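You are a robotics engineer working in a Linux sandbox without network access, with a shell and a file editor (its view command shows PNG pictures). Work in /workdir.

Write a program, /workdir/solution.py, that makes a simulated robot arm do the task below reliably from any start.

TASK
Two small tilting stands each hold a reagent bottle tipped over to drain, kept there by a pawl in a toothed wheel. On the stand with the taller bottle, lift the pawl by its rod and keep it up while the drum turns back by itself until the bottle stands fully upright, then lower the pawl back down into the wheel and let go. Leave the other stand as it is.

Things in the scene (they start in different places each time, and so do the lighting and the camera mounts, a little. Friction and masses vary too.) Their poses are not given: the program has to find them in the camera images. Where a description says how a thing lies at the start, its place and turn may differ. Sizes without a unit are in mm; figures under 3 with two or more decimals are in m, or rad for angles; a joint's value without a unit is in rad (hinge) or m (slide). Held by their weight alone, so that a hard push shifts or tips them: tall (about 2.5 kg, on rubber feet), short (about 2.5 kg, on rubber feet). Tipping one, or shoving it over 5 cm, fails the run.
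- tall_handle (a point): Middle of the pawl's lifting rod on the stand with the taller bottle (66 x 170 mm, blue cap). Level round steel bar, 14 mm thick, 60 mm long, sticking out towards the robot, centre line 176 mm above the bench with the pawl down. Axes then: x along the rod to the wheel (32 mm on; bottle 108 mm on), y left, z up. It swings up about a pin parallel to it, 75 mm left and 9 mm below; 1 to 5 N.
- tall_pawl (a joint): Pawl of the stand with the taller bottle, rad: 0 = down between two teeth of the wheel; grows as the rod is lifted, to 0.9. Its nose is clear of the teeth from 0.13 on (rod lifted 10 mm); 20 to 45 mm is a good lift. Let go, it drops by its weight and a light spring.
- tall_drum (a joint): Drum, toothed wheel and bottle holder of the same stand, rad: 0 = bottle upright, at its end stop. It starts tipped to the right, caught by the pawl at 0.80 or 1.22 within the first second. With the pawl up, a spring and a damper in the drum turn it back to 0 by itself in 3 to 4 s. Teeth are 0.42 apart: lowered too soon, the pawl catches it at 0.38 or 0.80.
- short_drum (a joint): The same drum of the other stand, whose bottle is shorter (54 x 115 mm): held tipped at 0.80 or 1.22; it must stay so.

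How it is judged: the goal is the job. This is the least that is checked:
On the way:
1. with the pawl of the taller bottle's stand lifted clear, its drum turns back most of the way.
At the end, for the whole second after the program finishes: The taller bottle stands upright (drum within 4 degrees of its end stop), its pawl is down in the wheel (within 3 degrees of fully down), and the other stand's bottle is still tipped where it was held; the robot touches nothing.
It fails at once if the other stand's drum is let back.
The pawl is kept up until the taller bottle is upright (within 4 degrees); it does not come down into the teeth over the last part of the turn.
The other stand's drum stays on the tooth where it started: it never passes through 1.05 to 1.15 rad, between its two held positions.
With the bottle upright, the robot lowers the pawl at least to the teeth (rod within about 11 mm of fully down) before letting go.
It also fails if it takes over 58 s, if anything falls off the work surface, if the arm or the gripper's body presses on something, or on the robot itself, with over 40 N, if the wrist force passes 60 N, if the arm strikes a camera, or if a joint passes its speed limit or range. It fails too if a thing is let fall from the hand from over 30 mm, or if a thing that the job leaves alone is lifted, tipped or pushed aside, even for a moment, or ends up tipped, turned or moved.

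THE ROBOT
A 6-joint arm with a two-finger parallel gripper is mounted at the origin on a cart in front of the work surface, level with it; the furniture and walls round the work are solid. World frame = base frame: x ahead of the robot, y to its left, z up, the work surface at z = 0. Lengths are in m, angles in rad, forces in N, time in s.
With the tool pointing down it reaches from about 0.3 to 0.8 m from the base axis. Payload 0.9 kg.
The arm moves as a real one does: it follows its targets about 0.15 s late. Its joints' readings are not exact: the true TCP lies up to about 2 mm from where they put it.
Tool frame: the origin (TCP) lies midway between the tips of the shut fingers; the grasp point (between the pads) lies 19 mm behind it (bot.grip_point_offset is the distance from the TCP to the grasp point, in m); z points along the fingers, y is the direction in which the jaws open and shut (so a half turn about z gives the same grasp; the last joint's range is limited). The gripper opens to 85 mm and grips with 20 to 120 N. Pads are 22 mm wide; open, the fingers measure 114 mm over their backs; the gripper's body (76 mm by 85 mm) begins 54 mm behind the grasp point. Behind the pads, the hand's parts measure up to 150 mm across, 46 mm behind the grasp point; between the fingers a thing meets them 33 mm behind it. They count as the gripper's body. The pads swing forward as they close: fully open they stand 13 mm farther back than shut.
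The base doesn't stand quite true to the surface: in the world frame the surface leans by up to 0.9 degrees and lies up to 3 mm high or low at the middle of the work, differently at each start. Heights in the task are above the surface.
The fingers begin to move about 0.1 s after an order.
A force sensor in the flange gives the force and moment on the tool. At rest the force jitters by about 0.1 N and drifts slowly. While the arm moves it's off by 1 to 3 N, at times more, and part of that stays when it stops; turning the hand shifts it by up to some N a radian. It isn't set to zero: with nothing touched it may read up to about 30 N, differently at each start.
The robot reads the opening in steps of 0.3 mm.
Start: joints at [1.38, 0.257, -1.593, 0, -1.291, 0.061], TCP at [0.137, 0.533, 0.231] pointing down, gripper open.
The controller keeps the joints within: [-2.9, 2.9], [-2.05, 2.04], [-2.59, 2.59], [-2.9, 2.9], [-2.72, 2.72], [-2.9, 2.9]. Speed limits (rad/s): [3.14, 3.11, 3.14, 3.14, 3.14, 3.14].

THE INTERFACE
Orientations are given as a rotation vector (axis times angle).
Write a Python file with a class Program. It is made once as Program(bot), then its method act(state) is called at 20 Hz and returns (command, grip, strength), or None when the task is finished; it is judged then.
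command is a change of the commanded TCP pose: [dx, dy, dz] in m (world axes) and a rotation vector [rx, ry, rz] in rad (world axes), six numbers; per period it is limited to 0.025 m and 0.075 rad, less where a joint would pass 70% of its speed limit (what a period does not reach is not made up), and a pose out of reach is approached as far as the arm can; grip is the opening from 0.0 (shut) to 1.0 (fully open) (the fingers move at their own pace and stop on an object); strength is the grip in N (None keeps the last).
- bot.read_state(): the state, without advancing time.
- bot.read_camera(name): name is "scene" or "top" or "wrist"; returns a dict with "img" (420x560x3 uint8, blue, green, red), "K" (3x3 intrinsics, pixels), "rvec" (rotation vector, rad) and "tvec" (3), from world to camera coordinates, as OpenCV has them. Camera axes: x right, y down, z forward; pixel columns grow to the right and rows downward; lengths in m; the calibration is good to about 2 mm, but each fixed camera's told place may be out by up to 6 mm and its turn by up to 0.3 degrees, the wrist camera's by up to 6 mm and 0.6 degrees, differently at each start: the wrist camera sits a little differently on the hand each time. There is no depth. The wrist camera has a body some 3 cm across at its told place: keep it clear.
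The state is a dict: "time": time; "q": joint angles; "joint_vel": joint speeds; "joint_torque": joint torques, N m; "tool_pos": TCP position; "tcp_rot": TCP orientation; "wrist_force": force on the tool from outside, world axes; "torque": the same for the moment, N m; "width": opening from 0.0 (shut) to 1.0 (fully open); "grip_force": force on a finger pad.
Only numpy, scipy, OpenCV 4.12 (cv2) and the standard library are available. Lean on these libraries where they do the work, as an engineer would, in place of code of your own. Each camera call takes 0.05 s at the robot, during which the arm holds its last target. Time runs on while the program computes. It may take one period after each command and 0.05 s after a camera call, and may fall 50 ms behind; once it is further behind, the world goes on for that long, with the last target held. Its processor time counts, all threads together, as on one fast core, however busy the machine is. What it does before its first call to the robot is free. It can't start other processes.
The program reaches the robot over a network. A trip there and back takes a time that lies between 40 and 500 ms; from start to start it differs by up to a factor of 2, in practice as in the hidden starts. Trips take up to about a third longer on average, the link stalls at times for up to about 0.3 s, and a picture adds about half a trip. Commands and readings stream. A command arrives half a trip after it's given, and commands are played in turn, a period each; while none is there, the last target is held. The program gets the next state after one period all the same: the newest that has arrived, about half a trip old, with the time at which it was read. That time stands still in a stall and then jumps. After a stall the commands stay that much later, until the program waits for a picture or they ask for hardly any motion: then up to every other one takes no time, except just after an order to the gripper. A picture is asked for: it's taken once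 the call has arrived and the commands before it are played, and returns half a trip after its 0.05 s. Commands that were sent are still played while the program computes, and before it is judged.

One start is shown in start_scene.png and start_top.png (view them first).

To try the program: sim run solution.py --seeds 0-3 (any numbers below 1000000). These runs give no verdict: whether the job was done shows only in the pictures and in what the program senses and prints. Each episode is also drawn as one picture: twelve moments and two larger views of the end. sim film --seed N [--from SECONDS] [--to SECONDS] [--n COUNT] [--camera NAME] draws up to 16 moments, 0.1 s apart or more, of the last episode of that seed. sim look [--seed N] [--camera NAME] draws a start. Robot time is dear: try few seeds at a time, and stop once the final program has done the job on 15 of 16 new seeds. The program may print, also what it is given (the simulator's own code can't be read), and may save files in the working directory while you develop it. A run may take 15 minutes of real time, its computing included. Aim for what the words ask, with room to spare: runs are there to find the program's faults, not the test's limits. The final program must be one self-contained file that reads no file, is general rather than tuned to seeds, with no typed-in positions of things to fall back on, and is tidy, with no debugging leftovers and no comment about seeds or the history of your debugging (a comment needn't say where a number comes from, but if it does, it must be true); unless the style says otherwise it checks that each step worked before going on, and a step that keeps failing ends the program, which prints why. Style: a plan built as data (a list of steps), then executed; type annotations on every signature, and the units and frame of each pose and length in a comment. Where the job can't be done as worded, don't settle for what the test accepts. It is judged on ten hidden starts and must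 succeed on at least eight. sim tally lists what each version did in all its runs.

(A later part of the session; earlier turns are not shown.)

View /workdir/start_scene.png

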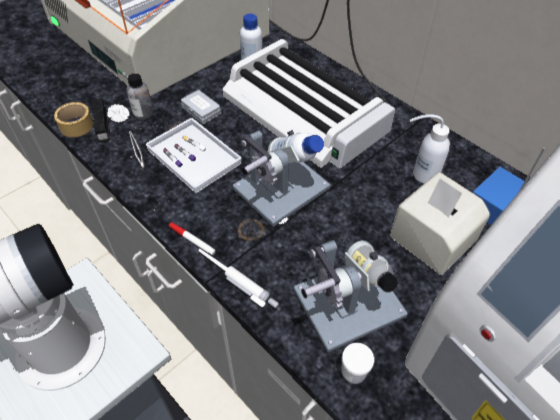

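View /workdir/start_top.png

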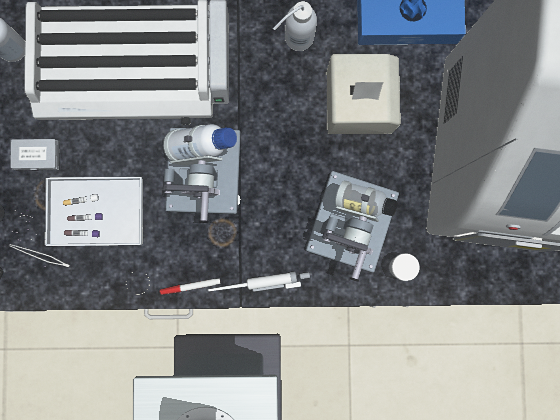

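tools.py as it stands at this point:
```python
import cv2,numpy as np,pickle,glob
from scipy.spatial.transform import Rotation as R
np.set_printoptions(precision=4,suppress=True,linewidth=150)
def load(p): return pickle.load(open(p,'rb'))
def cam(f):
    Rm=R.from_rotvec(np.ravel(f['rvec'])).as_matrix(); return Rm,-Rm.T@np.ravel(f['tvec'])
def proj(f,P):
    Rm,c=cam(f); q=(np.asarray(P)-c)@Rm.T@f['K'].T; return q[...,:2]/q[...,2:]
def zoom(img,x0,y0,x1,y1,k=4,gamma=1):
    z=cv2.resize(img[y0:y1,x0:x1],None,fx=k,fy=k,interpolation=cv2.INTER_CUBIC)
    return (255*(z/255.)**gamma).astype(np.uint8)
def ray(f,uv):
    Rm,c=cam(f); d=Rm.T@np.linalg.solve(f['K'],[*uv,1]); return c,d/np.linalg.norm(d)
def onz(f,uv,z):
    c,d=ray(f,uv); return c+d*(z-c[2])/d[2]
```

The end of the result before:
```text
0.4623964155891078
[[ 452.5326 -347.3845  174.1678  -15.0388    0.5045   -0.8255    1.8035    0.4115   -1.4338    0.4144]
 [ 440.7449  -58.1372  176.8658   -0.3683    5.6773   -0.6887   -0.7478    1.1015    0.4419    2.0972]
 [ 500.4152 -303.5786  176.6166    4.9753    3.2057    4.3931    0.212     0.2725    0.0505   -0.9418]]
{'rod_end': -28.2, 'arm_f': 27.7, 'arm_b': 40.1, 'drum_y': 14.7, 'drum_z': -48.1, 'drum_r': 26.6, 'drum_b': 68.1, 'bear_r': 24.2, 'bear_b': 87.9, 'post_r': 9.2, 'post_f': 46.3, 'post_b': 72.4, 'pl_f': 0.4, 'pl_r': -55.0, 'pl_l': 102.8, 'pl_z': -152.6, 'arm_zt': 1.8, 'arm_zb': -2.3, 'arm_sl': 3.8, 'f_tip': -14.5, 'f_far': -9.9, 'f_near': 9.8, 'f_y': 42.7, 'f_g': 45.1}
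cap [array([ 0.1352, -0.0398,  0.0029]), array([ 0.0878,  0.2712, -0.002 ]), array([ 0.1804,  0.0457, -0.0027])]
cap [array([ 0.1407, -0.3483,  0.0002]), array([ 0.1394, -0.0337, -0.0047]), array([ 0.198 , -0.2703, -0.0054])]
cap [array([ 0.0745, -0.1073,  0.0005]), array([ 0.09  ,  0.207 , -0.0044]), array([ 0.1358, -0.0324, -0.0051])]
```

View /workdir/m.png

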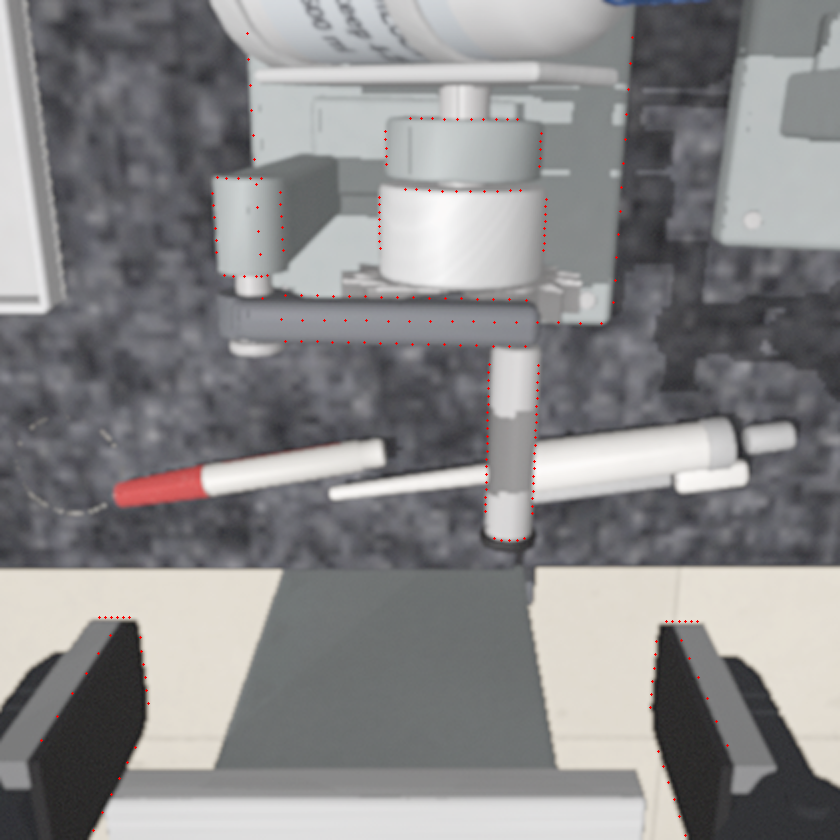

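```bash
cd /workdir; cat > solution.py <<'E'
"""Lift the pawl of the tall bottle's stand until the bottle is upright, then lower it again.

The blue cap marks the stand in the top view. An edge model of the stand is fitted there and then
in the wrist view, whose mount is calibrated on the fingers. The hand grips the rod from above and
turns with the pawl about its pin.

Lengths are in m, angles in rad, forces in N and times in s, unless a comment says otherwise.
Frames:
  world   the robot's base: x ahead, y left, z up.
  stand   origin in the middle of the rod with the pawl down: x to the wheel, y left, z up.
  tool    origin at the TCP: z along the fingers, y across the jaws, x to the wrist camera's side.
  camera  x right, y down, z forward.
A pose of A "in B" maps A coordinates to B coordinates.
"""
from dataclasses import dataclass
from typing import Any, Callable, Iterator, Optional, Sequence

import cv2
import numpy as np
from numpy.typing import ArrayLike
from scipy.optimize import minimize
from scipy.spatial.transform import RigidTransform as Pose
from scipy.spatial.transform import Rotation

Command = tuple[np.ndarray, float, float]  # TCP change (m, rad; world axes), opening 0..1, grip N
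Action = Iterator[Command]

MM = 0.001
PERIOD = 0.05

# The stand; points in m, stand frame.
ROD_HEIGHT = 0.176  # m above the bench
ROD_DIAMETER = 0.014  # m
PAWL_PIN = np.array([0.0, 0.075, -0.009])
CAP_TIPPED = np.array([0.141, -0.043, -0.012])  # midway between the two held positions
CAP_UPRIGHT = np.array([0.141, 0.015, 0.022])
CAP_DIAMETER = 0.042  # m
CAP_HSV = ((102, 120, 45), (122, 255, 255))
RETURN_TIME = 4.0  # the longest the drum takes to turn back

# The hand and how it moves.
FULL_OPENING = 0.085  # m
GRIP_FORCE = 20.0
GRIP_X = -0.002  # m along the rod, stand frame
LOOK_HEIGHT = 0.12  # m, TCP above the rod
TRAVEL_HEIGHT = 0.36  # m, TCP, world frame
LIFT_ANGLE = 0.38  # of the pawl; raises the rod by 27 mm
PAWL_SPEED = 0.2  # rad/s, mean
TRAVEL_SPEED = 0.22  # m/s, mean
NEAR_SPEED = 0.07  # m/s, mean
TURN_SPEED = 0.6  # rad/s, mean

# What the checks accept.
MIN_STAND_SCORE = 0.25
MIN_FINGER_SCORE = 0.25
ALIGN_TOLERANCE = np.array([0.004, 0.0007, 0.002])  # m, tool axes
UPRIGHT_TOLERANCE = 0.010  # m, cap from its upright place; the first tooth holds it 26 mm away
STILL_TOLERANCE = 0.001  # m, the cap's travel between two pictures
CONTACT_FORCE = 12.0
DEADLINE = 50.0  # leaves time to put the pawl down


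class StepFailed(Exception):
    """A step did not have its effect; the message says why."""


def pose(position: ArrayLike = (0, 0, 0), rotvec: ArrayLike = (0, 0, 0)) -> Pose:
    """Pose from a position (m) and a rotation vector (rad), both in the parent frame."""
    return Pose.from_components(np.ravel(position), Rotation.from_rotvec(np.ravel(rotvec)))


def between(start: Pose, end: Pose) -> np.ndarray:
    """Shift (m) and rotation vector (rad) from one pose to another, in their parent's axes."""
    turn = end.rotation * start.rotation.inv()
    return np.r_[end.translation - start.translation, turn.as_rotvec()]


def eased(duration: float) -> np.ndarray:
    """Share of a smooth move that is done after each period."""
    periods = max(6, round(duration / PERIOD))
    return (1 - np.cos(np.linspace(0, np.pi, periods + 1)[1:])) / 2


# ---------------------------------------------------------------------------------- vision

@dataclass(frozen=True)
class View:
    image: np.ndarray  # blue, green, red
    intrinsics: np.ndarray  # pixels
    camera: Pose  # m, in the frame in which things are sought (world or tool)

    def project(self, points: np.ndarray) -> np.ndarray:
        """Pixels of points (m, the view's frame; any leading shape)."""
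        rays = (points - self.camera.translation) @ (
            self.camera.rotation.as_matrix() @ self.intrinsics.T)
        return rays[..., :2] / rays[..., 2:]

    def at_height(self, pixel: np.ndarray, height: float) -> np.ndarray:
        """Point (m, the view's frame) seen at a pixel, given its z (m)."""
        ray = self.camera.rotation.apply(np.linalg.solve(self.intrinsics, np.r_[pixel, 1]))
        return self.camera.translation + ray * (height - self.camera.translation[2]) / ray[2]

    def pixel_size(self, point: np.ndarray) -> float:
        """Size (m) of a pixel at a point (m, the view's frame)."""
        return self.camera.inv().apply(point)[2] / self.intrinsics[0, 0]


# An edge model has one row per sample: point (m) and outward normal in the thing's own frame,
# and the shade of the inside against the outside.
BRIGHTER, DARKER, EITHER = 1, -1, 0


def line_edge(start: ArrayLike, end: ArrayLike, normal: ArrayLike, shade: int,
              count: int) -> np.ndarray:
    """Straight edge between two points (mm)."""
    return np.c_[np.linspace(start, end, count) * MM, np.tile([*normal, shade], (count, 1))]


def side_edges(eye: np.ndarray, axis: ArrayLike, radius: float, span: ArrayLike,
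               count: int) -> np.ndarray:
    """Outline, seen from eye (m), of a cylinder along x; axis (y, z), radius and x span in mm."""
    dy, dz = eye[1:] / MM - axis
    angles = np.arctan2(dz, dy) + np.array([1, -1]) * np.arccos(radius / np.hypot(dy, dz))
    normals = np.c_[np.zeros(2), np.cos(angles), np.sin(angles)]
    return np.vstack([line_edge(*(np.r_[x, axis] + radius * normal for x in span),
                                normal, EITHER, count) for normal in normals])


def rim_edge(axis: ArrayLike, radius: float, x: float, facing: int, shade: int,
             count: int) -> np.ndarray:
    """Upper rim of a cylinder's end that faces +x or -x; axis (y, z), radius and x in mm."""
    angles = np.linspace(-0.7, 0.7, count)
    points = np.r_[x, axis] + radius * np.c_[np.zeros(count), np.sin(angles), np.cos(angles)]
    return np.c_[points * MM, np.tile([facing, 0, 0, shade], (count, 1))]


def mechanism_edges(eye: np.ndarray) -> np.ndarray:
    """Rod, pawl arm, drum, bearing and pin post seen from eye (m); numbers in mm, stand frame."""
    rod, shaft, pin = (0, 0), (14.7, -48), PAWL_PIN[1:] / MM
    return np.vstack([
        side_edges(eye, rod, 7, (-20, 26), 24),
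        rim_edge(rod, 7, -26, -1, BRIGHTER, 5),
        line_edge((31.7, -3, 2), (31.7, 65, -2), (-1, 0, 0), EITHER, 14),
        line_edge((44.1, -3, -2), (44.1, 65, -6), (1, 0, 0), EITHER, 14),
        side_edges(eye, shaft, 26.6, (52, 68), 7),
        rim_edge(shaft, 26.6, 72, 1, BRIGHTER, 10),
        side_edges(eye, shaft, 24.2, (78, 88), 4),
        rim_edge(shaft, 24.2, 92, 1, EITHER, 8),
        side_edges(eye, pin, 9.2, (55, 72), 6),
        rim_edge(pin, 9.2, 50.3, -1, EITHER, 4),
        rim_edge(pin, 9.2, 76.4, 1, EITHER, 4)])


def stand_edges(eye: np.ndarray) -> np.ndarray:
    """The mechanism and its base plate seen from eye (m); numbers in mm, stand frame."""
    return np.vstack([
        mechanism_edges(eye),
        line_edge((4.4, -50, -153), (4.4, 98, -153), (-1, 0, 0), BRIGHTER, 24),
        line_edge((10, -55, -153), (120, -55, -153), (0, -1, 0), BRIGHTER, 18),
        line_edge((10, 103, -153), (120, 103, -153), (0, 1, 0), BRIGHTER, 18)])


def finger_edges(eye: np.ndarray) -> np.ndarray:
    """Black pads of the open fingers, the same from any near eye; numbers in mm, tool frame."""
    return np.vstack([edge for side in (1, -1) for edge in (
        line_edge((-6, 42.7 * side, -14.5), (6, 42.7 * side, -14.5), (0, -side, 0), DARKER, 10),
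        line_edge((-9.9, 42.7 * side, -22), (-9.9, 42.7 * side, -38), (-1, 0, 0), DARKER, 8),
        line_edge((9.8, 45.1 * side, -20), (9.8, 45.1 * side, -45), (0, side, 0), DARKER, 10),
        line_edge((9.8, 43 * side, -15.5), (9.8, 49 * side, -15.5), (0, 0, 1), DARKER, 5))])


def edge_scorer(view: View, model: np.ndarray, near: np.ndarray,
                blur: float) -> Callable[[np.ndarray], np.ndarray]:
    """Function that rates placements of a model lying near a point (m), up to 1 for all edges seen.

    A placement is a row x, y, z (m), yaw (rad) in the view's frame; blur is in pixels.
    """
    grey = cv2.GaussianBlur(view.image.mean(axis=2, dtype=np.float32), (0, 0), blur)
    points, normals, shades = model[:, :3], model[:, 3:6], model[:, 6]
    reach = normals * blur * view.pixel_size(near)
    probes = np.vstack([points - reach, points + reach])

    def score(placements: np.ndarray) -> np.ndarray:
        turns = Rotation.from_rotvec(placements[:, 3:] * [0, 0, 1]).as_matrix()
        pixels = view.project(probes @ turns.transpose(0, 2, 1) + placements[:, None, :3])
        samples = cv2.remap(grey, pixels.astype(np.float32), None, cv2.INTER_LINEAR,
                            borderMode=cv2.BORDER_REPLICATE)
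        contrast = np.subtract(*np.hsplit(samples, 2))
        contrast = np.where(shades == EITHER, abs(contrast), contrast * shades)
        return np.mean(contrast / (abs(contrast) + 20), axis=1)

    return score


def fit_edges(views: Sequence[View], edges: Callable[[np.ndarray], np.ndarray], guess: Pose,
              span: ArrayLike, step: ArrayLike,
              pivot: ArrayLike = (0, 0, 0)) -> tuple[Pose, float]:
    """Best level pose of a thing in the views' frame, and its score: grid search, then polish.

    span and step are x, y, z (m) and yaw (rad) about the guess; a step of 0 keeps that value.
    The yaw turns about pivot (m, the thing's frame).
    """
    span, step = np.asarray(span), np.asarray(step)
    free = step > 0
    centre = np.r_[guess.apply(pivot), guess.rotation.as_rotvec()[2]]
    models = [edges(guess.inv().apply(view.camera.translation)) - np.r_[pivot, np.zeros(4)]
              for view in views]
    coarse, fine = ([edge_scorer(view, model, centre[:3], blur)
                     for view, model in zip(views, models)] for blur in (2.0, 1.0))

    def placed(steps: np.ndarray) -> np.ndarray:
        return centre + np.atleast_2d(steps) @ np.diag(step)[free]

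    def misfit(steps: np.ndarray) -> float:
        return -np.mean([score(placed(steps)) for score in fine])

    counts = np.round(span[free] / step[free])
    grid = np.stack(np.meshgrid(*(np.arange(-n, n + 1) for n in counts)), -1).reshape(-1, free.sum())
    start = grid[np.argmax(sum(score(placed(grid)) for score in coarse))]
    simplex = start + np.vstack([np.zeros(len(start)), np.eye(len(start)) / 2])
    best = minimize(misfit, start, method="Nelder-Mead",
                    options={"initial_simplex": simplex, "xatol": 0.02, "fatol": 1e-4})
    x, y, z, yaw = placed(best.x)[0]
    return pose((x, y, z), (0, 0, yaw)) * pose(pivot).inv(), -best.fun


def blue_caps(view: View, height: float) -> list[np.ndarray]:
    """Places (m, world) of the blue patches that have a cap's size if they lie at a height (m)."""
    mask = cv2.inRange(cv2.cvtColor(view.image, cv2.COLOR_BGR2HSV), *CAP_HSV)
    _, _, stats, centres = cv2.connectedComponentsWithStats(mask)
    caps = []
    for area, centre in zip(stats[1:, cv2.CC_STAT_AREA], centres[1:]):
        place = view.at_height(centre, height)
        if 0.6 < np.sqrt(4 * area / np.pi) * view.pixel_size(place) / CAP_DIAMETER < 1.5:
            caps.append(place)
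    return caps


def stand_from_above(view: View) -> tuple[Pose, float]:
    """Pose (m, world) and score of the stand that best fits beside a blue cap."""
    fits = [fit_edges([view], stand_edges, pose(cap - CAP_TIPPED), span=(0.009, 0.021, 0, 0.75),
                      step=(0.003, 0.003, 0, 0.03), pivot=CAP_TIPPED)
            for cap in blue_caps(view, ROD_HEIGHT + CAP_TIPPED[2])]
    if not fits:
        raise StepFailed("no blue cap in the top view")
    return max(fits, key=lambda fit: fit[1])
E
cat > off1.py <<'E'
from tools import *
import solution as S,time
def V(f,img=None): return S.View(f['img'] if img is None else img,f['K'],S.pose(f['tvec'],f['rvec']).inv())
def draw(v,model,p,k=2):
    im=cv2.resize(v.image,None,fx=k,fy=k,interpolation=cv2.INTER_CUBIC)
    for u in v.project(p.apply(model(p.inv().apply(v.camera.translation))[:,:3])): cv2.circle(im,tuple(np.round((u+.5)*k-.5).astype(int)),1,(0,0,255),-1)
    return im
if __name__=='__main__':
  D=[load(p) for p in sorted(glob.glob('data/p1*'))]
  for d in D:
    t=time.process_time(); p,s=S.stand_from_above(V(d[0])); print(p.translation,p.rotation.as_rotvec(),s,time.process_time()-t)
    for f in d[2:]:
        v=V(f); T=S.pose(f['st']['tool_pos'],f['st']['tcp_rot']); v=S.View(v.image,v.intrinsics,T.inv()*v.camera)
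        t=time.process_time();q,s=S.fit_edges([v],S.finger_edges,S.pose(),(.009,.009,.008,0),(.001,.001,.002,.01)); print('   f',q.translation*1000,q.rotation.as_rotvec()[2],s,time.process_time()-t)
  ims=[]
  for i in range(20):
    v=V(D[0][0],cv2.imread(f'data/top_{i}.png')); p,s=S.stand_from_above(v); print(i,len(S.blue_caps(v,.165)),round(s,3),p.translation,p.rotation.as_rotvec()[2],[p.inv().apply(c) for c in S.blue_caps(v,.164)])
    u=(v.project(p.apply([.06,0,0]))*3).astype(int); ims.append(draw(v,S.stand_edges,p,3)[u[1]-190:u[1]+190,u[0]-190:u[0]+190])
  cv2.imwrite('m.png',np.vstack([np.hstack(ims[i:i+5]) for i in range(0,20,5)]))
E
python3 off1.py
```

View /workdir/m.png

```text
[ 0.447  -0.3516  0.176 ] [ 0.      0.     -0.1829] 0.5996564015547802 1.468414404
   f [-0.1505 -0.0314 -1.5576] -0.003197829506987977 0.6405875649280315 0.07188183700000028
   f [-0.0553  0.0531 -1.1702] -0.004725194214337592 0.6403038065586287 0.06651882800000042
   f [-0.3676  0.0977 -1.7439] -0.0052281447203401735 0.6303116605426001 0.06813938099999994
   f [-0.0588 -0.0855 -1.364 ] -0.005266585015339734 0.6852727331599584 0.06406354000000025
   f [-0.2412 -0.0952 -1.2131] -0.0009312848070884765 0.5330220063517705 0.06273563599999976
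[ 0.441  -0.0589  0.176 ] [0.     0.     0.0025] 0.6209468681026139 0.3162567159999998
   f [-5.2272  0.4322  1.8863] 0.006916175777592354 0.7125313115774474 0.06844112299999994
   f [-4.915   0.5837  1.8874] 0.005843036517549521 0.7055132205841155 0.05878526399999995
   f [-5.3622  0.6049  1.5641] 0.008088054198652321 0.707109108811333 0.0633151909999996
   f [-4.9665  0.4405  2.5884] -0.0038509448989811467 0.6392592204038171 0.0579972230000001
   f [-5.0548  0.6395  1.8574] 0.006740197351550534 0.7103421851585215 0.05821830299999986
[ 0.4903 -0.2989  0.176 ] [0.     0.     0.0628] 0.5688162433371869 0.20491060400000016
   f [-3.01   -4.3866  0.0412] -0.01253589364329931 0.502036919418234 0.0687890040000001
   f [-2.7938 -4.1837  0.5102] -0.005605857358096301 0.6187463309227025 0.06924126299999989
   f [-3.6142 -4.0272 -0.9151] 0.0003218366846279068 0.47933672212737594 0.0630528349999997
   f [-3.2578 -4.1795 -0.0672] 0.00628398550619894 0.5985969881780628 0.057978486999999745
   f [-3.3244 -4.2003 -0.0297] 0.007203532181836794 0.5117988001120265 0.062451333000000275
0 2 0.625 [ 0.4334 -0.1579  0.176 ] 0.35325792724265564 [array([ 0.6261,  0.3747, -0.012 ]), array([ 0.1412, -0.0531, -0.012 ])]
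1 1 0.576 [ 0.5023 -0.2955  0.176 ] 0.056109675883252975 [array([ 0.1452, -0.0378, -0.012 ])]
2 1 0.624 [ 0.4324 -0.0598  0.176 ] 0.009986483561669235 [array([ 0.143 , -0.0346, -0.012 ])]
3 1 0.6 [ 0.447  -0.3516  0.176 ] -0.18188199603652577 [array([ 0.1451, -0.0342, -0.012 ])]
4 1 0.654 [ 0.3909 -0.32    0.176 ] 0.2743377725611107 [array([ 0.1444, -0.0372, -0.012 ])]
5 1 0.602 [ 0.4388 -0.0295  0.176 ] 0.13667488519846824 [array([ 0.1449, -0.0283, -0.012 ])]
6 1 0.635 [ 0.4383 -0.0732  0.176 ] -0.34772216532442335 [array([ 0.1437, -0.0352, -0.012 ])]
7 1 0.594 [ 0.4115 -0.3336  0.176 ] 0.07554884092064637 [array([ 0.1423, -0.0414, -0.012 ])]
8 1 0.632 [ 0.4925 -0.0441  0.176 ] 0.1535494383880853 [array([ 0.144 , -0.0372, -0.012 ])]
9 2 0.633 [ 0.4863 -0.0619  0.176 ] 0.15218996286912162 [array([ 0.4769,  0.3954, -0.012 ]), array([ 0.1453, -0.0315, -0.012 ])]
10 1 0.577 [ 0.4698 -0.2915  0.176 ] 0.1474588218554643 [array([ 0.1385, -0.0488, -0.012 ])]
11 1 0.587 [ 0.4282 -0.1065  0.176 ] -0.21967944432730865 [array([ 0.146, -0.037, -0.012])]
12 2 0.603 [ 0.4703 -0.318   0.176 ] -0.1944414214299222 [array([ 0.2836,  0.7988, -0.012 ]), array([ 0.1402, -0.044 , -0.012 ])]
13 1 0.58 [ 0.5005 -0.0298  0.176 ] -0.16843959844703515 [array([ 0.1447, -0.0355, -0.012 ])]
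14 1 0.571 [ 0.4413 -0.0428  0.176 ] 0.18433842129177508 [array([ 0.1475, -0.0339, -0.012 ])]
15 1 0.599 [ 0.4657 -0.0123  0.176 ] 0.0916080951724956 [array([ 0.147 , -0.0347, -0.012 ])]
16 2 0.62 [ 0.4758 -0.0319  0.176 ] 0.12208341744912825 [array([ 0.4674,  0.3875, -0.012 ]), array([ 0.1386, -0.0525, -0.012 ])]
17 1 0.611 [ 0.4615 -0.0062  0.176 ] -0.2089290616336442 [array([ 0.1447, -0.0378, -0.012 ])]
18 2 0.589 [ 0.4584 -0.0481  0.176 ] 0.2054176727130006 [array([ 0.5037,  0.3597, -0.012 ]), array([ 0.1438, -0.0326, -0.012 ])]
19 1 0.584 [ 0.3765 -0.2245  0.176 ] -0.17896526331814402 [array([ 0.1406, -0.046 , -0.012 ])]
```

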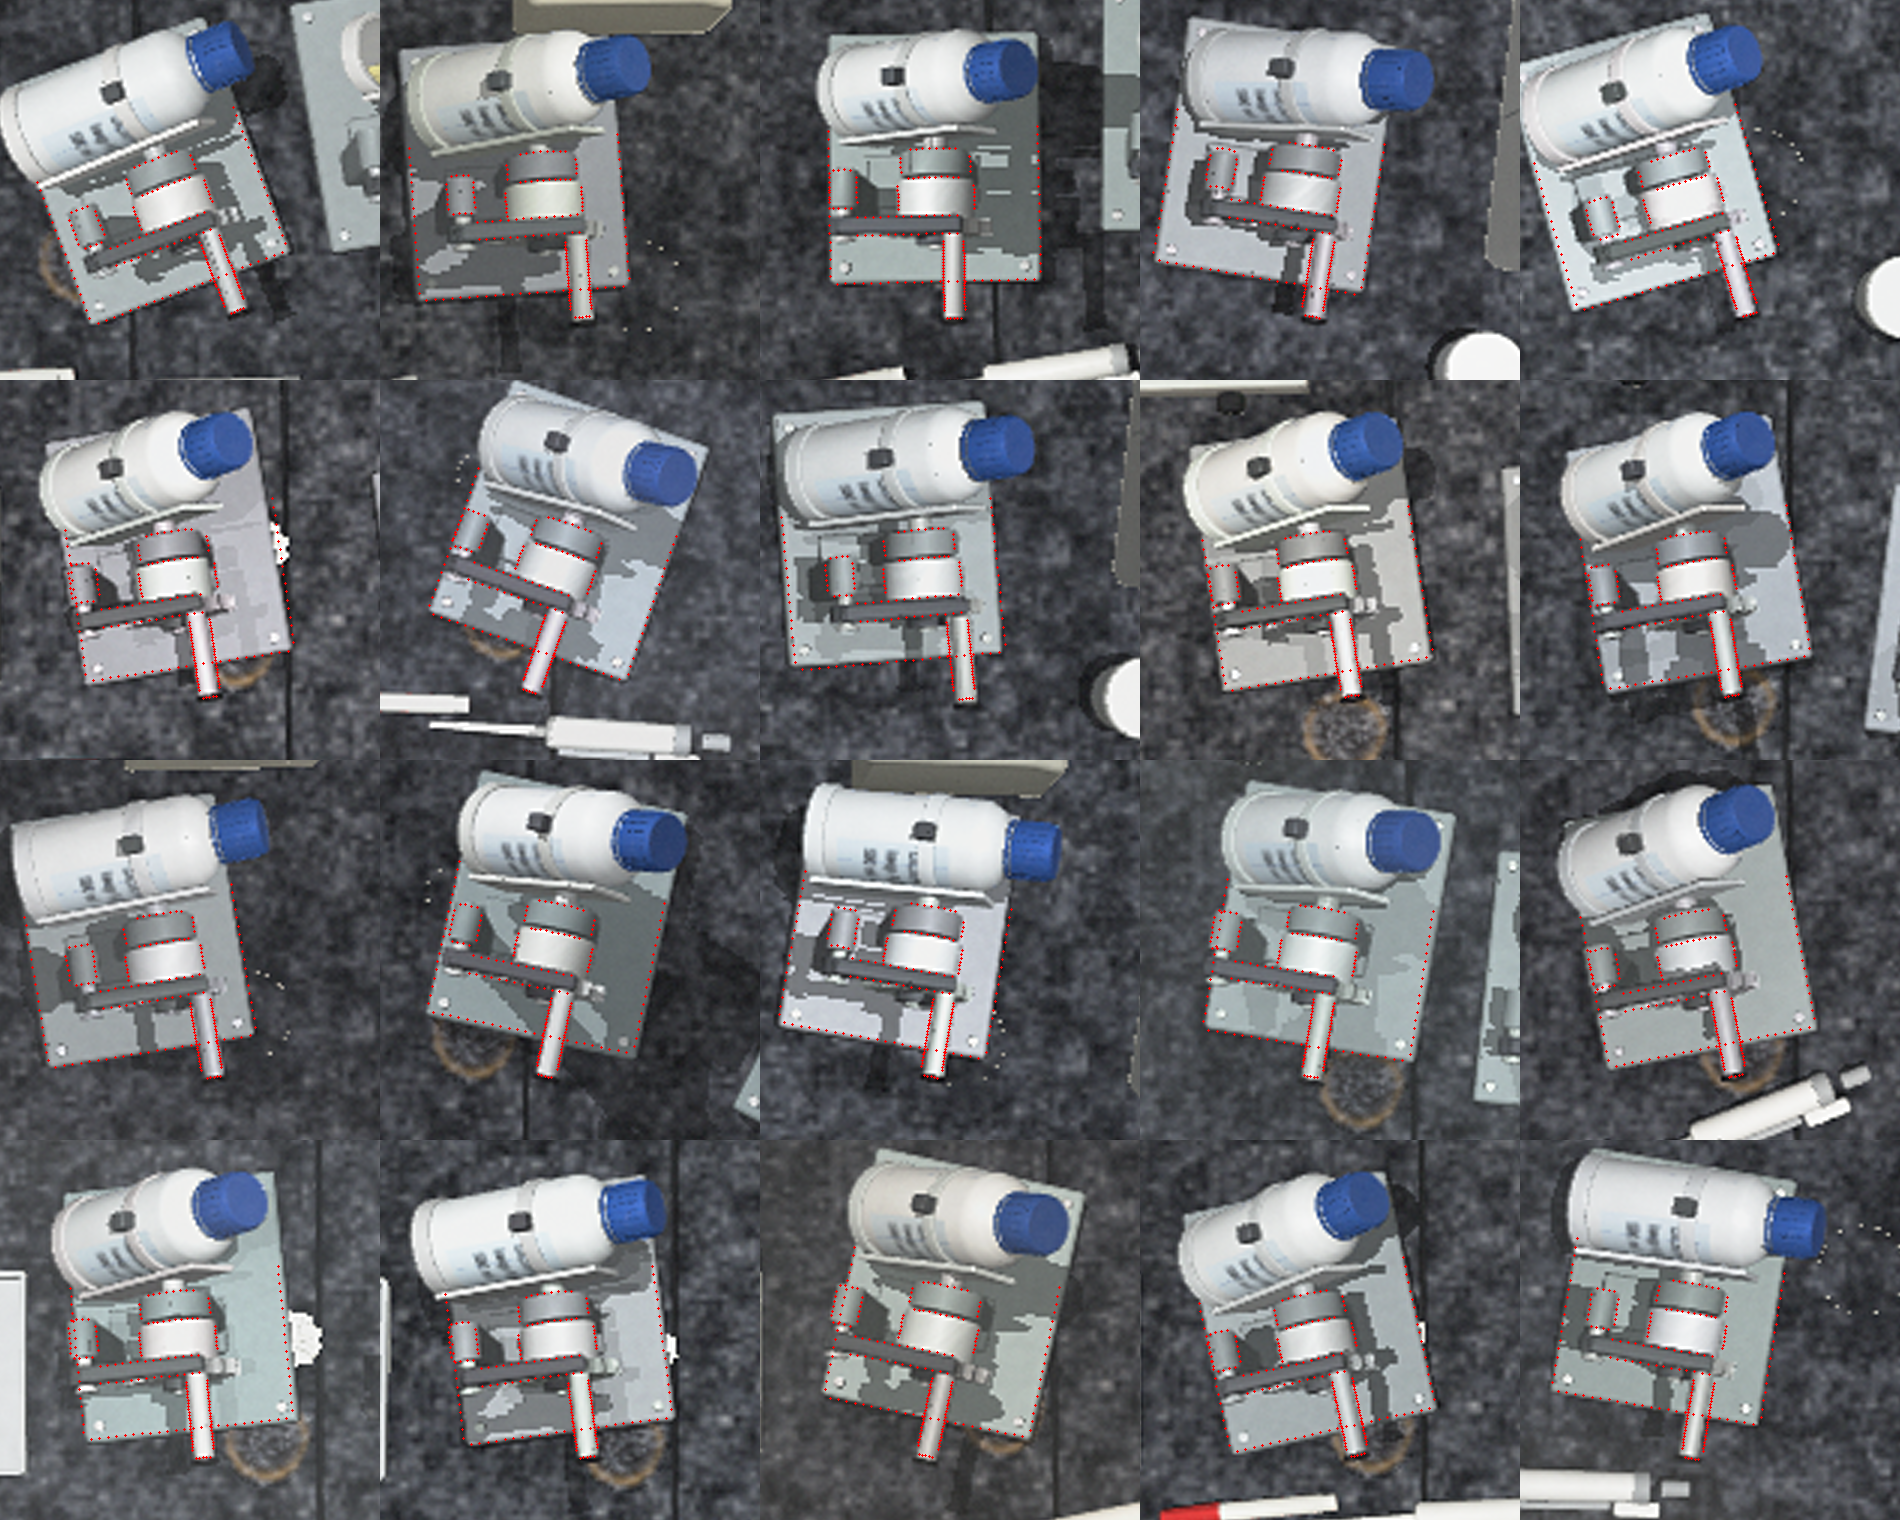

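```bash
cd /workdir; cat >> solution.py <<'E'


# ---------------------------------------------------------------------------------- robot

class Robot:
    """Keeps the commanded pose and turns moves into one command per period."""

    def __init__(self, bot: Any) -> None:
        self.bot = bot
        self.state: dict = bot.read_state()
        self.target = self.tool  # commanded TCP pose; m, world
        self.opening = FULL_OPENING  # commanded; m

    @property
    def tool(self) -> Pose:
        """Measured TCP pose (m, world)."""
        return pose(self.state["tool_pos"], self.state["tcp_rot"])

    @property
    def force(self) -> np.ndarray:
        """Force on the tool (N, world axes), including the sensor's unknown offset."""
        return np.array(self.state["wrist_force"])

    @property
    def gap(self) -> float:
        """Measured opening (m)."""
        return self.state["width"] * FULL_OPENING

    def look(self, name: str) -> View:
        """A picture, with the camera's told pose (m, world)."""
        frame = self.bot.read_camera(name)
        self.state = self.bot.read_state()
        return View(frame["img"], np.array(frame["K"]), pose(frame["tvec"], frame["rvec"]).inv())

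    def command(self, target: Pose) -> Command:
        """Command for one period that takes the TCP to a pose (m, world)."""
        change, self.target = between(self.target, target), target
        return change, self.opening / FULL_OPENING, GRIP_FORCE

    def hold(self, duration: float) -> Action:
        for _ in range(round(duration / PERIOD)):
            yield self.command(self.target)

    def hold_until(self, reached: Callable[[], bool], failure: str) -> Action:
        for command in self.hold(3.0):
            if reached():
                return
            yield command
        raise StepFailed(failure)

    def settle(self) -> Action:
        """Wait until the delayed readings show the arm at rest at its target."""
        yield from self.hold(0.4)
        yield from self.hold_until(
            lambda: np.linalg.norm(self.tool.translation - self.target.translation) < 0.004
            and np.abs(self.state["joint_vel"]).max() < 0.01, "the arm did not reach its target")

    def move(self, goal: Pose, speed: float, force_limit: float = np.inf) -> Action:
        """Go straight to a pose (m, world); stop if the force changes by more than the limit."""
        start, change, free_force = self.target, between(self.target, goal), self.force
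        duration = max(np.linalg.norm(change[:3]) / speed, np.linalg.norm(change[3:]) / TURN_SPEED)
        for share in eased(duration):
            if np.linalg.norm(self.force - free_force) > force_limit:
                raise StepFailed("the hand met something on its way")
            turn = Rotation.from_rotvec(share * change[3:]) * start.rotation
            yield self.command(Pose.from_components(start.translation + share * change[:3], turn))
        yield from self.settle()

    def swing(self, goal: Pose) -> Action:
        """Go round the base to a pose (m, world), passing over the bench at travel height."""
        start, turn = self.target, between(self.target, goal)[3:]
        ends = np.array([[np.hypot(x, y), np.arctan2(y, x), z]
                         for x, y, z in (start.translation, goal.translation)])
        length = np.linalg.norm((ends[1] - ends[0]) * [1, ends[:, 0].max(), 1])
        for share in eased(max(length / TRAVEL_SPEED, np.linalg.norm(turn) / TURN_SPEED)):
            radius, bearing, z = ends[0] + share * (ends[1] - ends[0])
            yield self.command(Pose.from_components(
                [radius * np.cos(bearing), radius * np.sin(bearing), z],
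                Rotation.from_rotvec(share * turn) * start.rotation))
        yield from self.settle()

    def set_opening(self, opening: float, speed: float) -> Action:
        """Ramp the commanded opening (m) at a speed (m/s)."""
        periods = max(1, round(abs(opening - self.opening) / speed / PERIOD))
        for self.opening in np.linspace(self.opening, opening, periods + 1)[1:]:
            yield self.command(self.target)


# ---------------------------------------------------------------------------------- the job

class Job:
    """The steps of the plan and what they find out. Each step checks its own effect."""

    def __init__(self, robot: Robot) -> None:
        self.robot = robot
        self.stand = pose()  # m, world; the latest estimate
        self.stand_in_top_view = pose()  # m, world, with the top camera's calibration error
        self.finger_views: list[View] = []  # tool frame
        self.mount = pose()  # wrist camera; m, tool frame
        self.grasp = pose()  # commanded TCP with the rod gripped and the pawl down; m, world
        self.free_force = np.zeros(3)  # N, world axes: the reading just before gripping
        self.pawl_angle = 0.0  # commanded

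    def over_rod(self, height: float) -> Pose:
        """TCP pose (m, world), fingers down and jaws across the rod, at a height (m) above it."""
        return self.stand * pose((GRIP_X, 0, height), (np.pi, 0, 0))

    def look_at_fingers(self) -> None:
        view = self.robot.look("wrist")
        self.finger_views.append(
            View(view.image, view.intrinsics, self.robot.tool.inv() * view.camera))

    def fit_in_wrist_view(self, edges: Callable[[np.ndarray], np.ndarray], span: ArrayLike,
                          step: ArrayLike) -> Pose:
        """Stand pose (m, world) near the latest estimate; span and step as for fit_edges."""
        view = self.robot.look("wrist")
        view = View(view.image, view.intrinsics, self.robot.tool * self.mount)
        stand, score = fit_edges([view], edges, self.stand, span, step)
        if score < MIN_STAND_SCORE:
            raise StepFailed(f"the stand is not clear in the wrist view (score {score:.2f})")
        return stand

    def cap_offset(self) -> np.ndarray:
        """The cap's offset (m, world axes) from its upright place, seen from the top."""
        upright = self.stand_in_top_view.apply(CAP_UPRIGHT)
        caps = blue_caps(self.robot.look("top"), upright[2])
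        return min((cap - upright for cap in caps), key=np.linalg.norm, default=np.full(3, np.inf))

    def turn_pawl(self, angle: float) -> Action:
        """Turn the hand about the pawl's pin to a pawl angle."""
        robot, start = self.robot, self.pawl_angle
        pin = self.stand * pose(PAWL_PIN)
        for share in eased(abs(angle - start) / PAWL_SPEED):
            self.pawl_angle = start + share * (angle - start)
            yield robot.command(pin * pose(rotvec=(-self.pawl_angle, 0, 0)) * pin.inv() * self.grasp)
        yield from robot.settle()

    def rise(self) -> Action:
        self.look_at_fingers()
        start = self.robot.target
        yield from self.robot.move(
            Pose.from_components([*start.translation[:2], TRAVEL_HEIGHT], start.rotation),
            TRAVEL_SPEED)

    def find_stand(self) -> Action:
        yield from self.robot.hold(0.1)
        self.stand, score = stand_from_above(self.robot.look("top"))
        if score < MIN_STAND_SCORE:
            raise StepFailed(f"no stand beside a blue cap (score {score:.2f})")
        self.stand_in_top_view = self.stand

    def go_over_stand(self) -> Action:
        yield from self.robot.swing(self.over_rod(TRAVEL_HEIGHT - ROD_HEIGHT))
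        self.look_at_fingers()
        yield from self.robot.move(self.over_rod(LOOK_HEIGHT), TRAVEL_SPEED)

    def calibrate_wrist_camera(self) -> Action:
        yield from self.robot.hold(0.1)
        fingers, score = fit_edges(self.finger_views, finger_edges, pose(),
                                   span=(0.009, 0.009, 0.008, 0), step=(0.001, 0.001, 0.002, 0.01))
        if score < MIN_FINGER_SCORE:
            self.look_at_fingers()
            raise StepFailed(f"the fingers are not clear in the wrist view (score {score:.2f})")
        self.mount = fingers.inv() * self.finger_views[0].camera

    def locate_rod(self) -> Action:
        yield from self.robot.hold(0.1)
        self.stand = self.fit_in_wrist_view(stand_edges, span=(0.021, 0.021, 0, 0.08),
                                            step=(0.0015, 0.0015, 0.002, 0.02))

    def straddle_rod(self) -> Action:
        """Bring the open jaws round the rod and centre them on it by sight."""
        robot = self.robot
        yield from robot.move(self.over_rod(-robot.bot.grip_point_offset), NEAR_SPEED, CONTACT_FORCE)
        for _ in range(4):
            self.stand = self.fit_in_wrist_view(mechanism_edges, span=(0.005, 0.005, 0.004, 0.02),
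                                                step=(0.001, 0.001, 0.002, 0.02))
            correction = robot.tool.inv() * self.over_rod(-robot.bot.grip_point_offset)
            if np.all(abs(correction.translation) < ALIGN_TOLERANCE):
                return
            yield from robot.move(robot.target * correction, NEAR_SPEED, CONTACT_FORCE)
        raise StepFailed("the jaws could not be centred on the rod")

    def grip_rod(self) -> Action:
        robot = self.robot
        self.grasp, self.free_force = robot.target, robot.force
        yield from robot.set_opening(ROD_DIAMETER + 0.010, 0.1)
        yield from robot.set_opening(0.0, 0.025)
        yield from robot.hold_until(self.holds_rod, "the fingers did not close on the rod")
        yield from robot.hold(0.3)

    def holds_rod(self) -> bool:
        return (abs(self.robot.gap - ROD_DIAMETER) < 0.004
                and self.robot.state["grip_force"] > GRIP_FORCE / 4)

    def lift_pawl(self) -> Action:
        yield from self.turn_pawl(LIFT_ANGLE)
        if not self.holds_rod():
            raise StepFailed("the rod slipped out of the fingers")

    def wait_for_upright(self) -> Action:
        yield from self.robot.hold(RETURN_TIME)
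        before = self.cap_offset()
        yield from self.robot.hold(0.6)
        after = self.cap_offset()
        if np.linalg.norm(after) > UPRIGHT_TOLERANCE:
            raise StepFailed("the bottle is not seen upright")
        if np.linalg.norm(after - before) > STILL_TOLERANCE:
            raise StepFailed("the bottle is still turning")

    def lower_pawl(self) -> Action:
        yield from self.turn_pawl(0.0)

    def let_go(self) -> Action:
        robot = self.robot
        yield from robot.set_opening(ROD_DIAMETER + 0.010, 0.05)
        yield from robot.set_opening(FULL_OPENING, 0.1)
        yield from robot.hold_until(lambda: robot.gap > 0.9 * FULL_OPENING, "the jaws did not open")

    def check_pawl(self) -> Action:
        yield from self.robot.hold(0.1)
        self.fit_in_wrist_view(mechanism_edges, span=(0.005, 0.005, 0.004, 0.02),
                               step=(0.001, 0.001, 0.002, 0.02))

    def withdraw(self) -> Action:
        yield from self.robot.move(self.over_rod(LOOK_HEIGHT), NEAR_SPEED, CONTACT_FORCE)

    def check_bottle(self) -> Action:
        yield from self.robot.hold(0.1)
        if np.linalg.norm(self.cap_offset()) > UPRIGHT_TOLERANCE:
            raise StepFailed("the bottle is not seen upright")


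@dataclass(frozen=True)
class Step:
    name: str
    action: Callable[[Job], Action]
    attempts: int = 1


PLAN = [
    Step("rise to travel height", Job.rise),
    Step("find the tall bottle's stand", Job.find_stand, 3),
    Step("go over the stand", Job.go_over_stand),
    Step("calibrate the wrist camera", Job.calibrate_wrist_camera, 2),
    Step("locate the rod", Job.locate_rod, 3),
    Step("straddle the rod", Job.straddle_rod, 2),
    Step("grip the rod", Job.grip_rod),
    Step("lift the pawl", Job.lift_pawl),
    Step("wait for the bottle to stand upright", Job.wait_for_upright, 2),
    Step("lower the pawl", Job.lower_pawl),
    Step("let go", Job.let_go, 2),
    Step("check the pawl", Job.check_pawl, 2),
    Step("withdraw", Job.withdraw),
    Step("check the bottle", Job.check_bottle, 2),
]


class Program:
    def __init__(self, bot: Any) -> None:
        self.robot = Robot(bot)
        self.job = Job(self.robot)
        self.commands = self.run()

    def act(self, state: dict) -> Optional[Command]:
        self.robot.state = state
        return next(self.commands, None)

    def attempt(self, step: Step) -> Action:
        for attempt in range(1, step.attempts + 1):
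            try:
                yield from step.action(self.job)
                return
            except StepFailed as failure:
                print(f"{step.name}, attempt {attempt}: {failure}")

    def run(self) -> Action:
        for step in PLAN:
            yield from self.attempt(step)
E
cat > devtail.py <<'E'

import pickle as _pk
np.set_printoptions(precision=4,suppress=True,linewidth=150)
_L=dict(st=[],views=[],fits=[],steps=[])
_fit=fit_edges
def fit_edges(views,edges,guess,span,step,pivot=(0,0,0)):
    p,s=_fit(views,edges,guess,span,step,pivot)
    print('  fit',edges.__name__,np.round(p.translation*1000,1),round(p.rotation.as_rotvec()[2],3),'score %.2f'%s)
    _L['fits'].append((edges.__name__,[(v.image,v.intrinsics,v.camera.as_matrix()) for v in views],guess.as_matrix(),p.as_matrix(),s)); return p,s
_look=Robot.look
def look(self,name):
    v=_look(self,name); _L['views'].append((name,self.state['time'],v.image,v.intrinsics,v.camera.as_matrix(),self.tool.as_matrix()))
    if SCENE and name=='top':
        w=_look(self,'scene'); _L['views'].append(('scene',self.state['time'],w.image,w.intrinsics,w.camera.as_matrix(),self.tool.as_matrix()))
    return v
Robot.look=look
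_P=Program
class Program(_P):
    def act(self,state):
        c=_P.act(self,state); r=self.robot
        _L['st'].append(dict(state,target=r.target.as_matrix(),pawl=self.job.pawl_angle,open=r.opening))
        if c is None:
            _L['stand']=self.job.stand.as_matrix(); _L['top']=self.job.stand_in_top_view.as_matrix()
            n='data/r_%s_%.0f_%.0f.pkl'%(TAG,*(self.job.stand_in_top_view.translation[:2]*1000)); _pk.dump(_L,open(n,'wb')); print(n)
        return c
    def attempt(self,step):
        _L['steps'].append((step.name,len(_L['st'])))
        r=yield from _P.attempt(self,step)
        R_=self.robot
        print('%.1f'%R_.state['time'],step.name,'F',np.round(R_.tool.rotation.inv().apply(R_.force-self.job.free_force),1),'gap %.1f'%(R_.gap*1000),'gf %.0f'%R_.state['grip_force'])
        return r
E
cat > dev.sh <<'E'
(cat solution.py; echo "TAG='$1'; SCENE=${3:-0}"; cat devtail.py) > dev.py; sim run dev.py --seeds $2
E
bash dev.sh a 0-1 1
```

```text
seed 0: ran (34.25 s, 0.9 s of it while the program computed)
  peaks (forces smoothed over 0.04 s; joint_speed as a share of its limit): {'wrist_N': 7.49, 'joint_speed': 0.2}
  printed:
    1.4 rise to travel height F [5.3 1.2 8.1] gap 85.1 gf 0
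      fit stand_edges [828.2 534.8 176. ] -0.753 score 0.19
      fit stand_edges [ 456.8 -145.9  176. ] 0.368 score 0.62
    2.3 find the tall bottle's stand F [5.9 1.3 8.5] gap 85.1 gf 0
    8.4 go over the stand F [7.6 2.5 7.3] gap 85.1 gf 0
      fit finger_edges [-3.8  1.7 -1.1] -0.006 score 0.62
    8.6 calibrate the wrist camera F [7.8 2.6 7.9] gap 85.1 gf 0
      fit stand_edges [ 455.4 -144.5  180.2] 0.376 score 0.47
    9.1 locate the rod F [7.6 2.6 7.7] gap 85.1 gf 0
      fit mechanism_edges [ 454.6 -146.1  178.1] 0.37 score 0.40
      fit mechanism_edges [ 454.9 -146.4  180.8] 0.364 score 0.42
      fit mechanism_edges [ 454.9 -146.2  179.4] 0.361 score 0.43
    14.5 straddle the rod F [7.8 2.9 7.9] gap 85.1 gf 0
    16.3 grip the rod F [ 2.2 -5.3 -0.8] gap 13.1 gf 20
    18.7 lift the pawl F [-5.2 -0.4  2.1] gap 13.1 gf 20
    25.0 wait for the bottle to stand upright F [-5.2 -0.6  2.2] gap 13.1 gf 20
    27.3 lower the pawl F [-3.8  3.2  1.3] gap 13.1 gf 20
    28.7 let go F [ 0.5 -0.2  0.1] gap 79.7 gf 0
      fit mechanism_edges [ 455.3 -147.8  181.8] 0.372 score 0.40
    29.4 check the pawl F [0.5 0.  0.1] gap 85.1 gf 0
    32.0 withdraw F [ 0.4 -0.2  0. ] gap 85.1 gf 0
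    32.9 check the bottle F [-0.3 -0.2  0.1] gap 85.1 gf 0
    data/r_a_457_-146.pkl
seed 1: ran (32.28 s, 0.75 s of it while the program computed)
  peaks (forces smoothed over 0.04 s; joint_speed as a share of its limit): {'wrist_N': 9.72, 'joint_speed': 0.21}
  printed:
    1.4 rise to travel height F [-4.2  1.7  1.6] gap 85.1 gf 0
      fit stand_edges [ 490.3 -298.9  176. ] 0.063 score 0.57
    2.1 find the tall bottle's stand F [-4.   1.7  2.2] gap 85.1 gf 0
    8.8 go over the stand F [-6.   4.4  1.5] gap 85.1 gf 0
      fit finger_edges [-2.9 -4.3  0.3] -0.005 score 0.64
    8.9 calibrate the wrist camera F [-6.1  4.2  1.9] gap 85.1 gf 0
      fit stand_edges [ 495.8 -304.1  177.8] 0.049 score 0.45
    9.4 locate the rod F [-6.2  4.1  1.8] gap 85.1 gf 0
      fit mechanism_edges [ 495.5 -304.4  176.1] 0.039 score 0.44
      fit mechanism_edges [ 495.6 -304.3  176.1] 0.041 score 0.42
    13.5 straddle the rod F [-5.7  4.5  1.5] gap 85.1 gf 0
    15.3 grip the rod F [-0.4 -2.4 -0.5] gap 13.1 gf 20
    17.7 lift the pawl F [ 2.4 -6.2 -0.7] gap 13.1 gf 20
    23.6 wait for the bottle to stand upright F [ 2.9 -6.2 -1.2] gap 13.1 gf 20
    25.8 lower the pawl F [ 1.2 -3.1  0.5] gap 13.1 gf 20
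    27.2 let go F [-0.1  0.   0.3] gap 80.1 gf 0
      fit mechanism_edges [ 495.8 -304.3  176.8] 0.047 score 0.42
    27.6 check the pawl F [-0.1  0.   0.7] gap 85.1 gf 0
    30.1 withdraw F [-0.2  0.1  0.3] gap 85.1 gf 0
    30.8 check the bottle F [-0.3 -0.3  0.8] gap 85.1 gf 0
    data/r_a_490_-299.pkl
seed 0 drawn, picture: /workdir/pics/film_7_0.png
seed 1 drawn, picture: /workdir/pics/film_7_1.png
2 run
```

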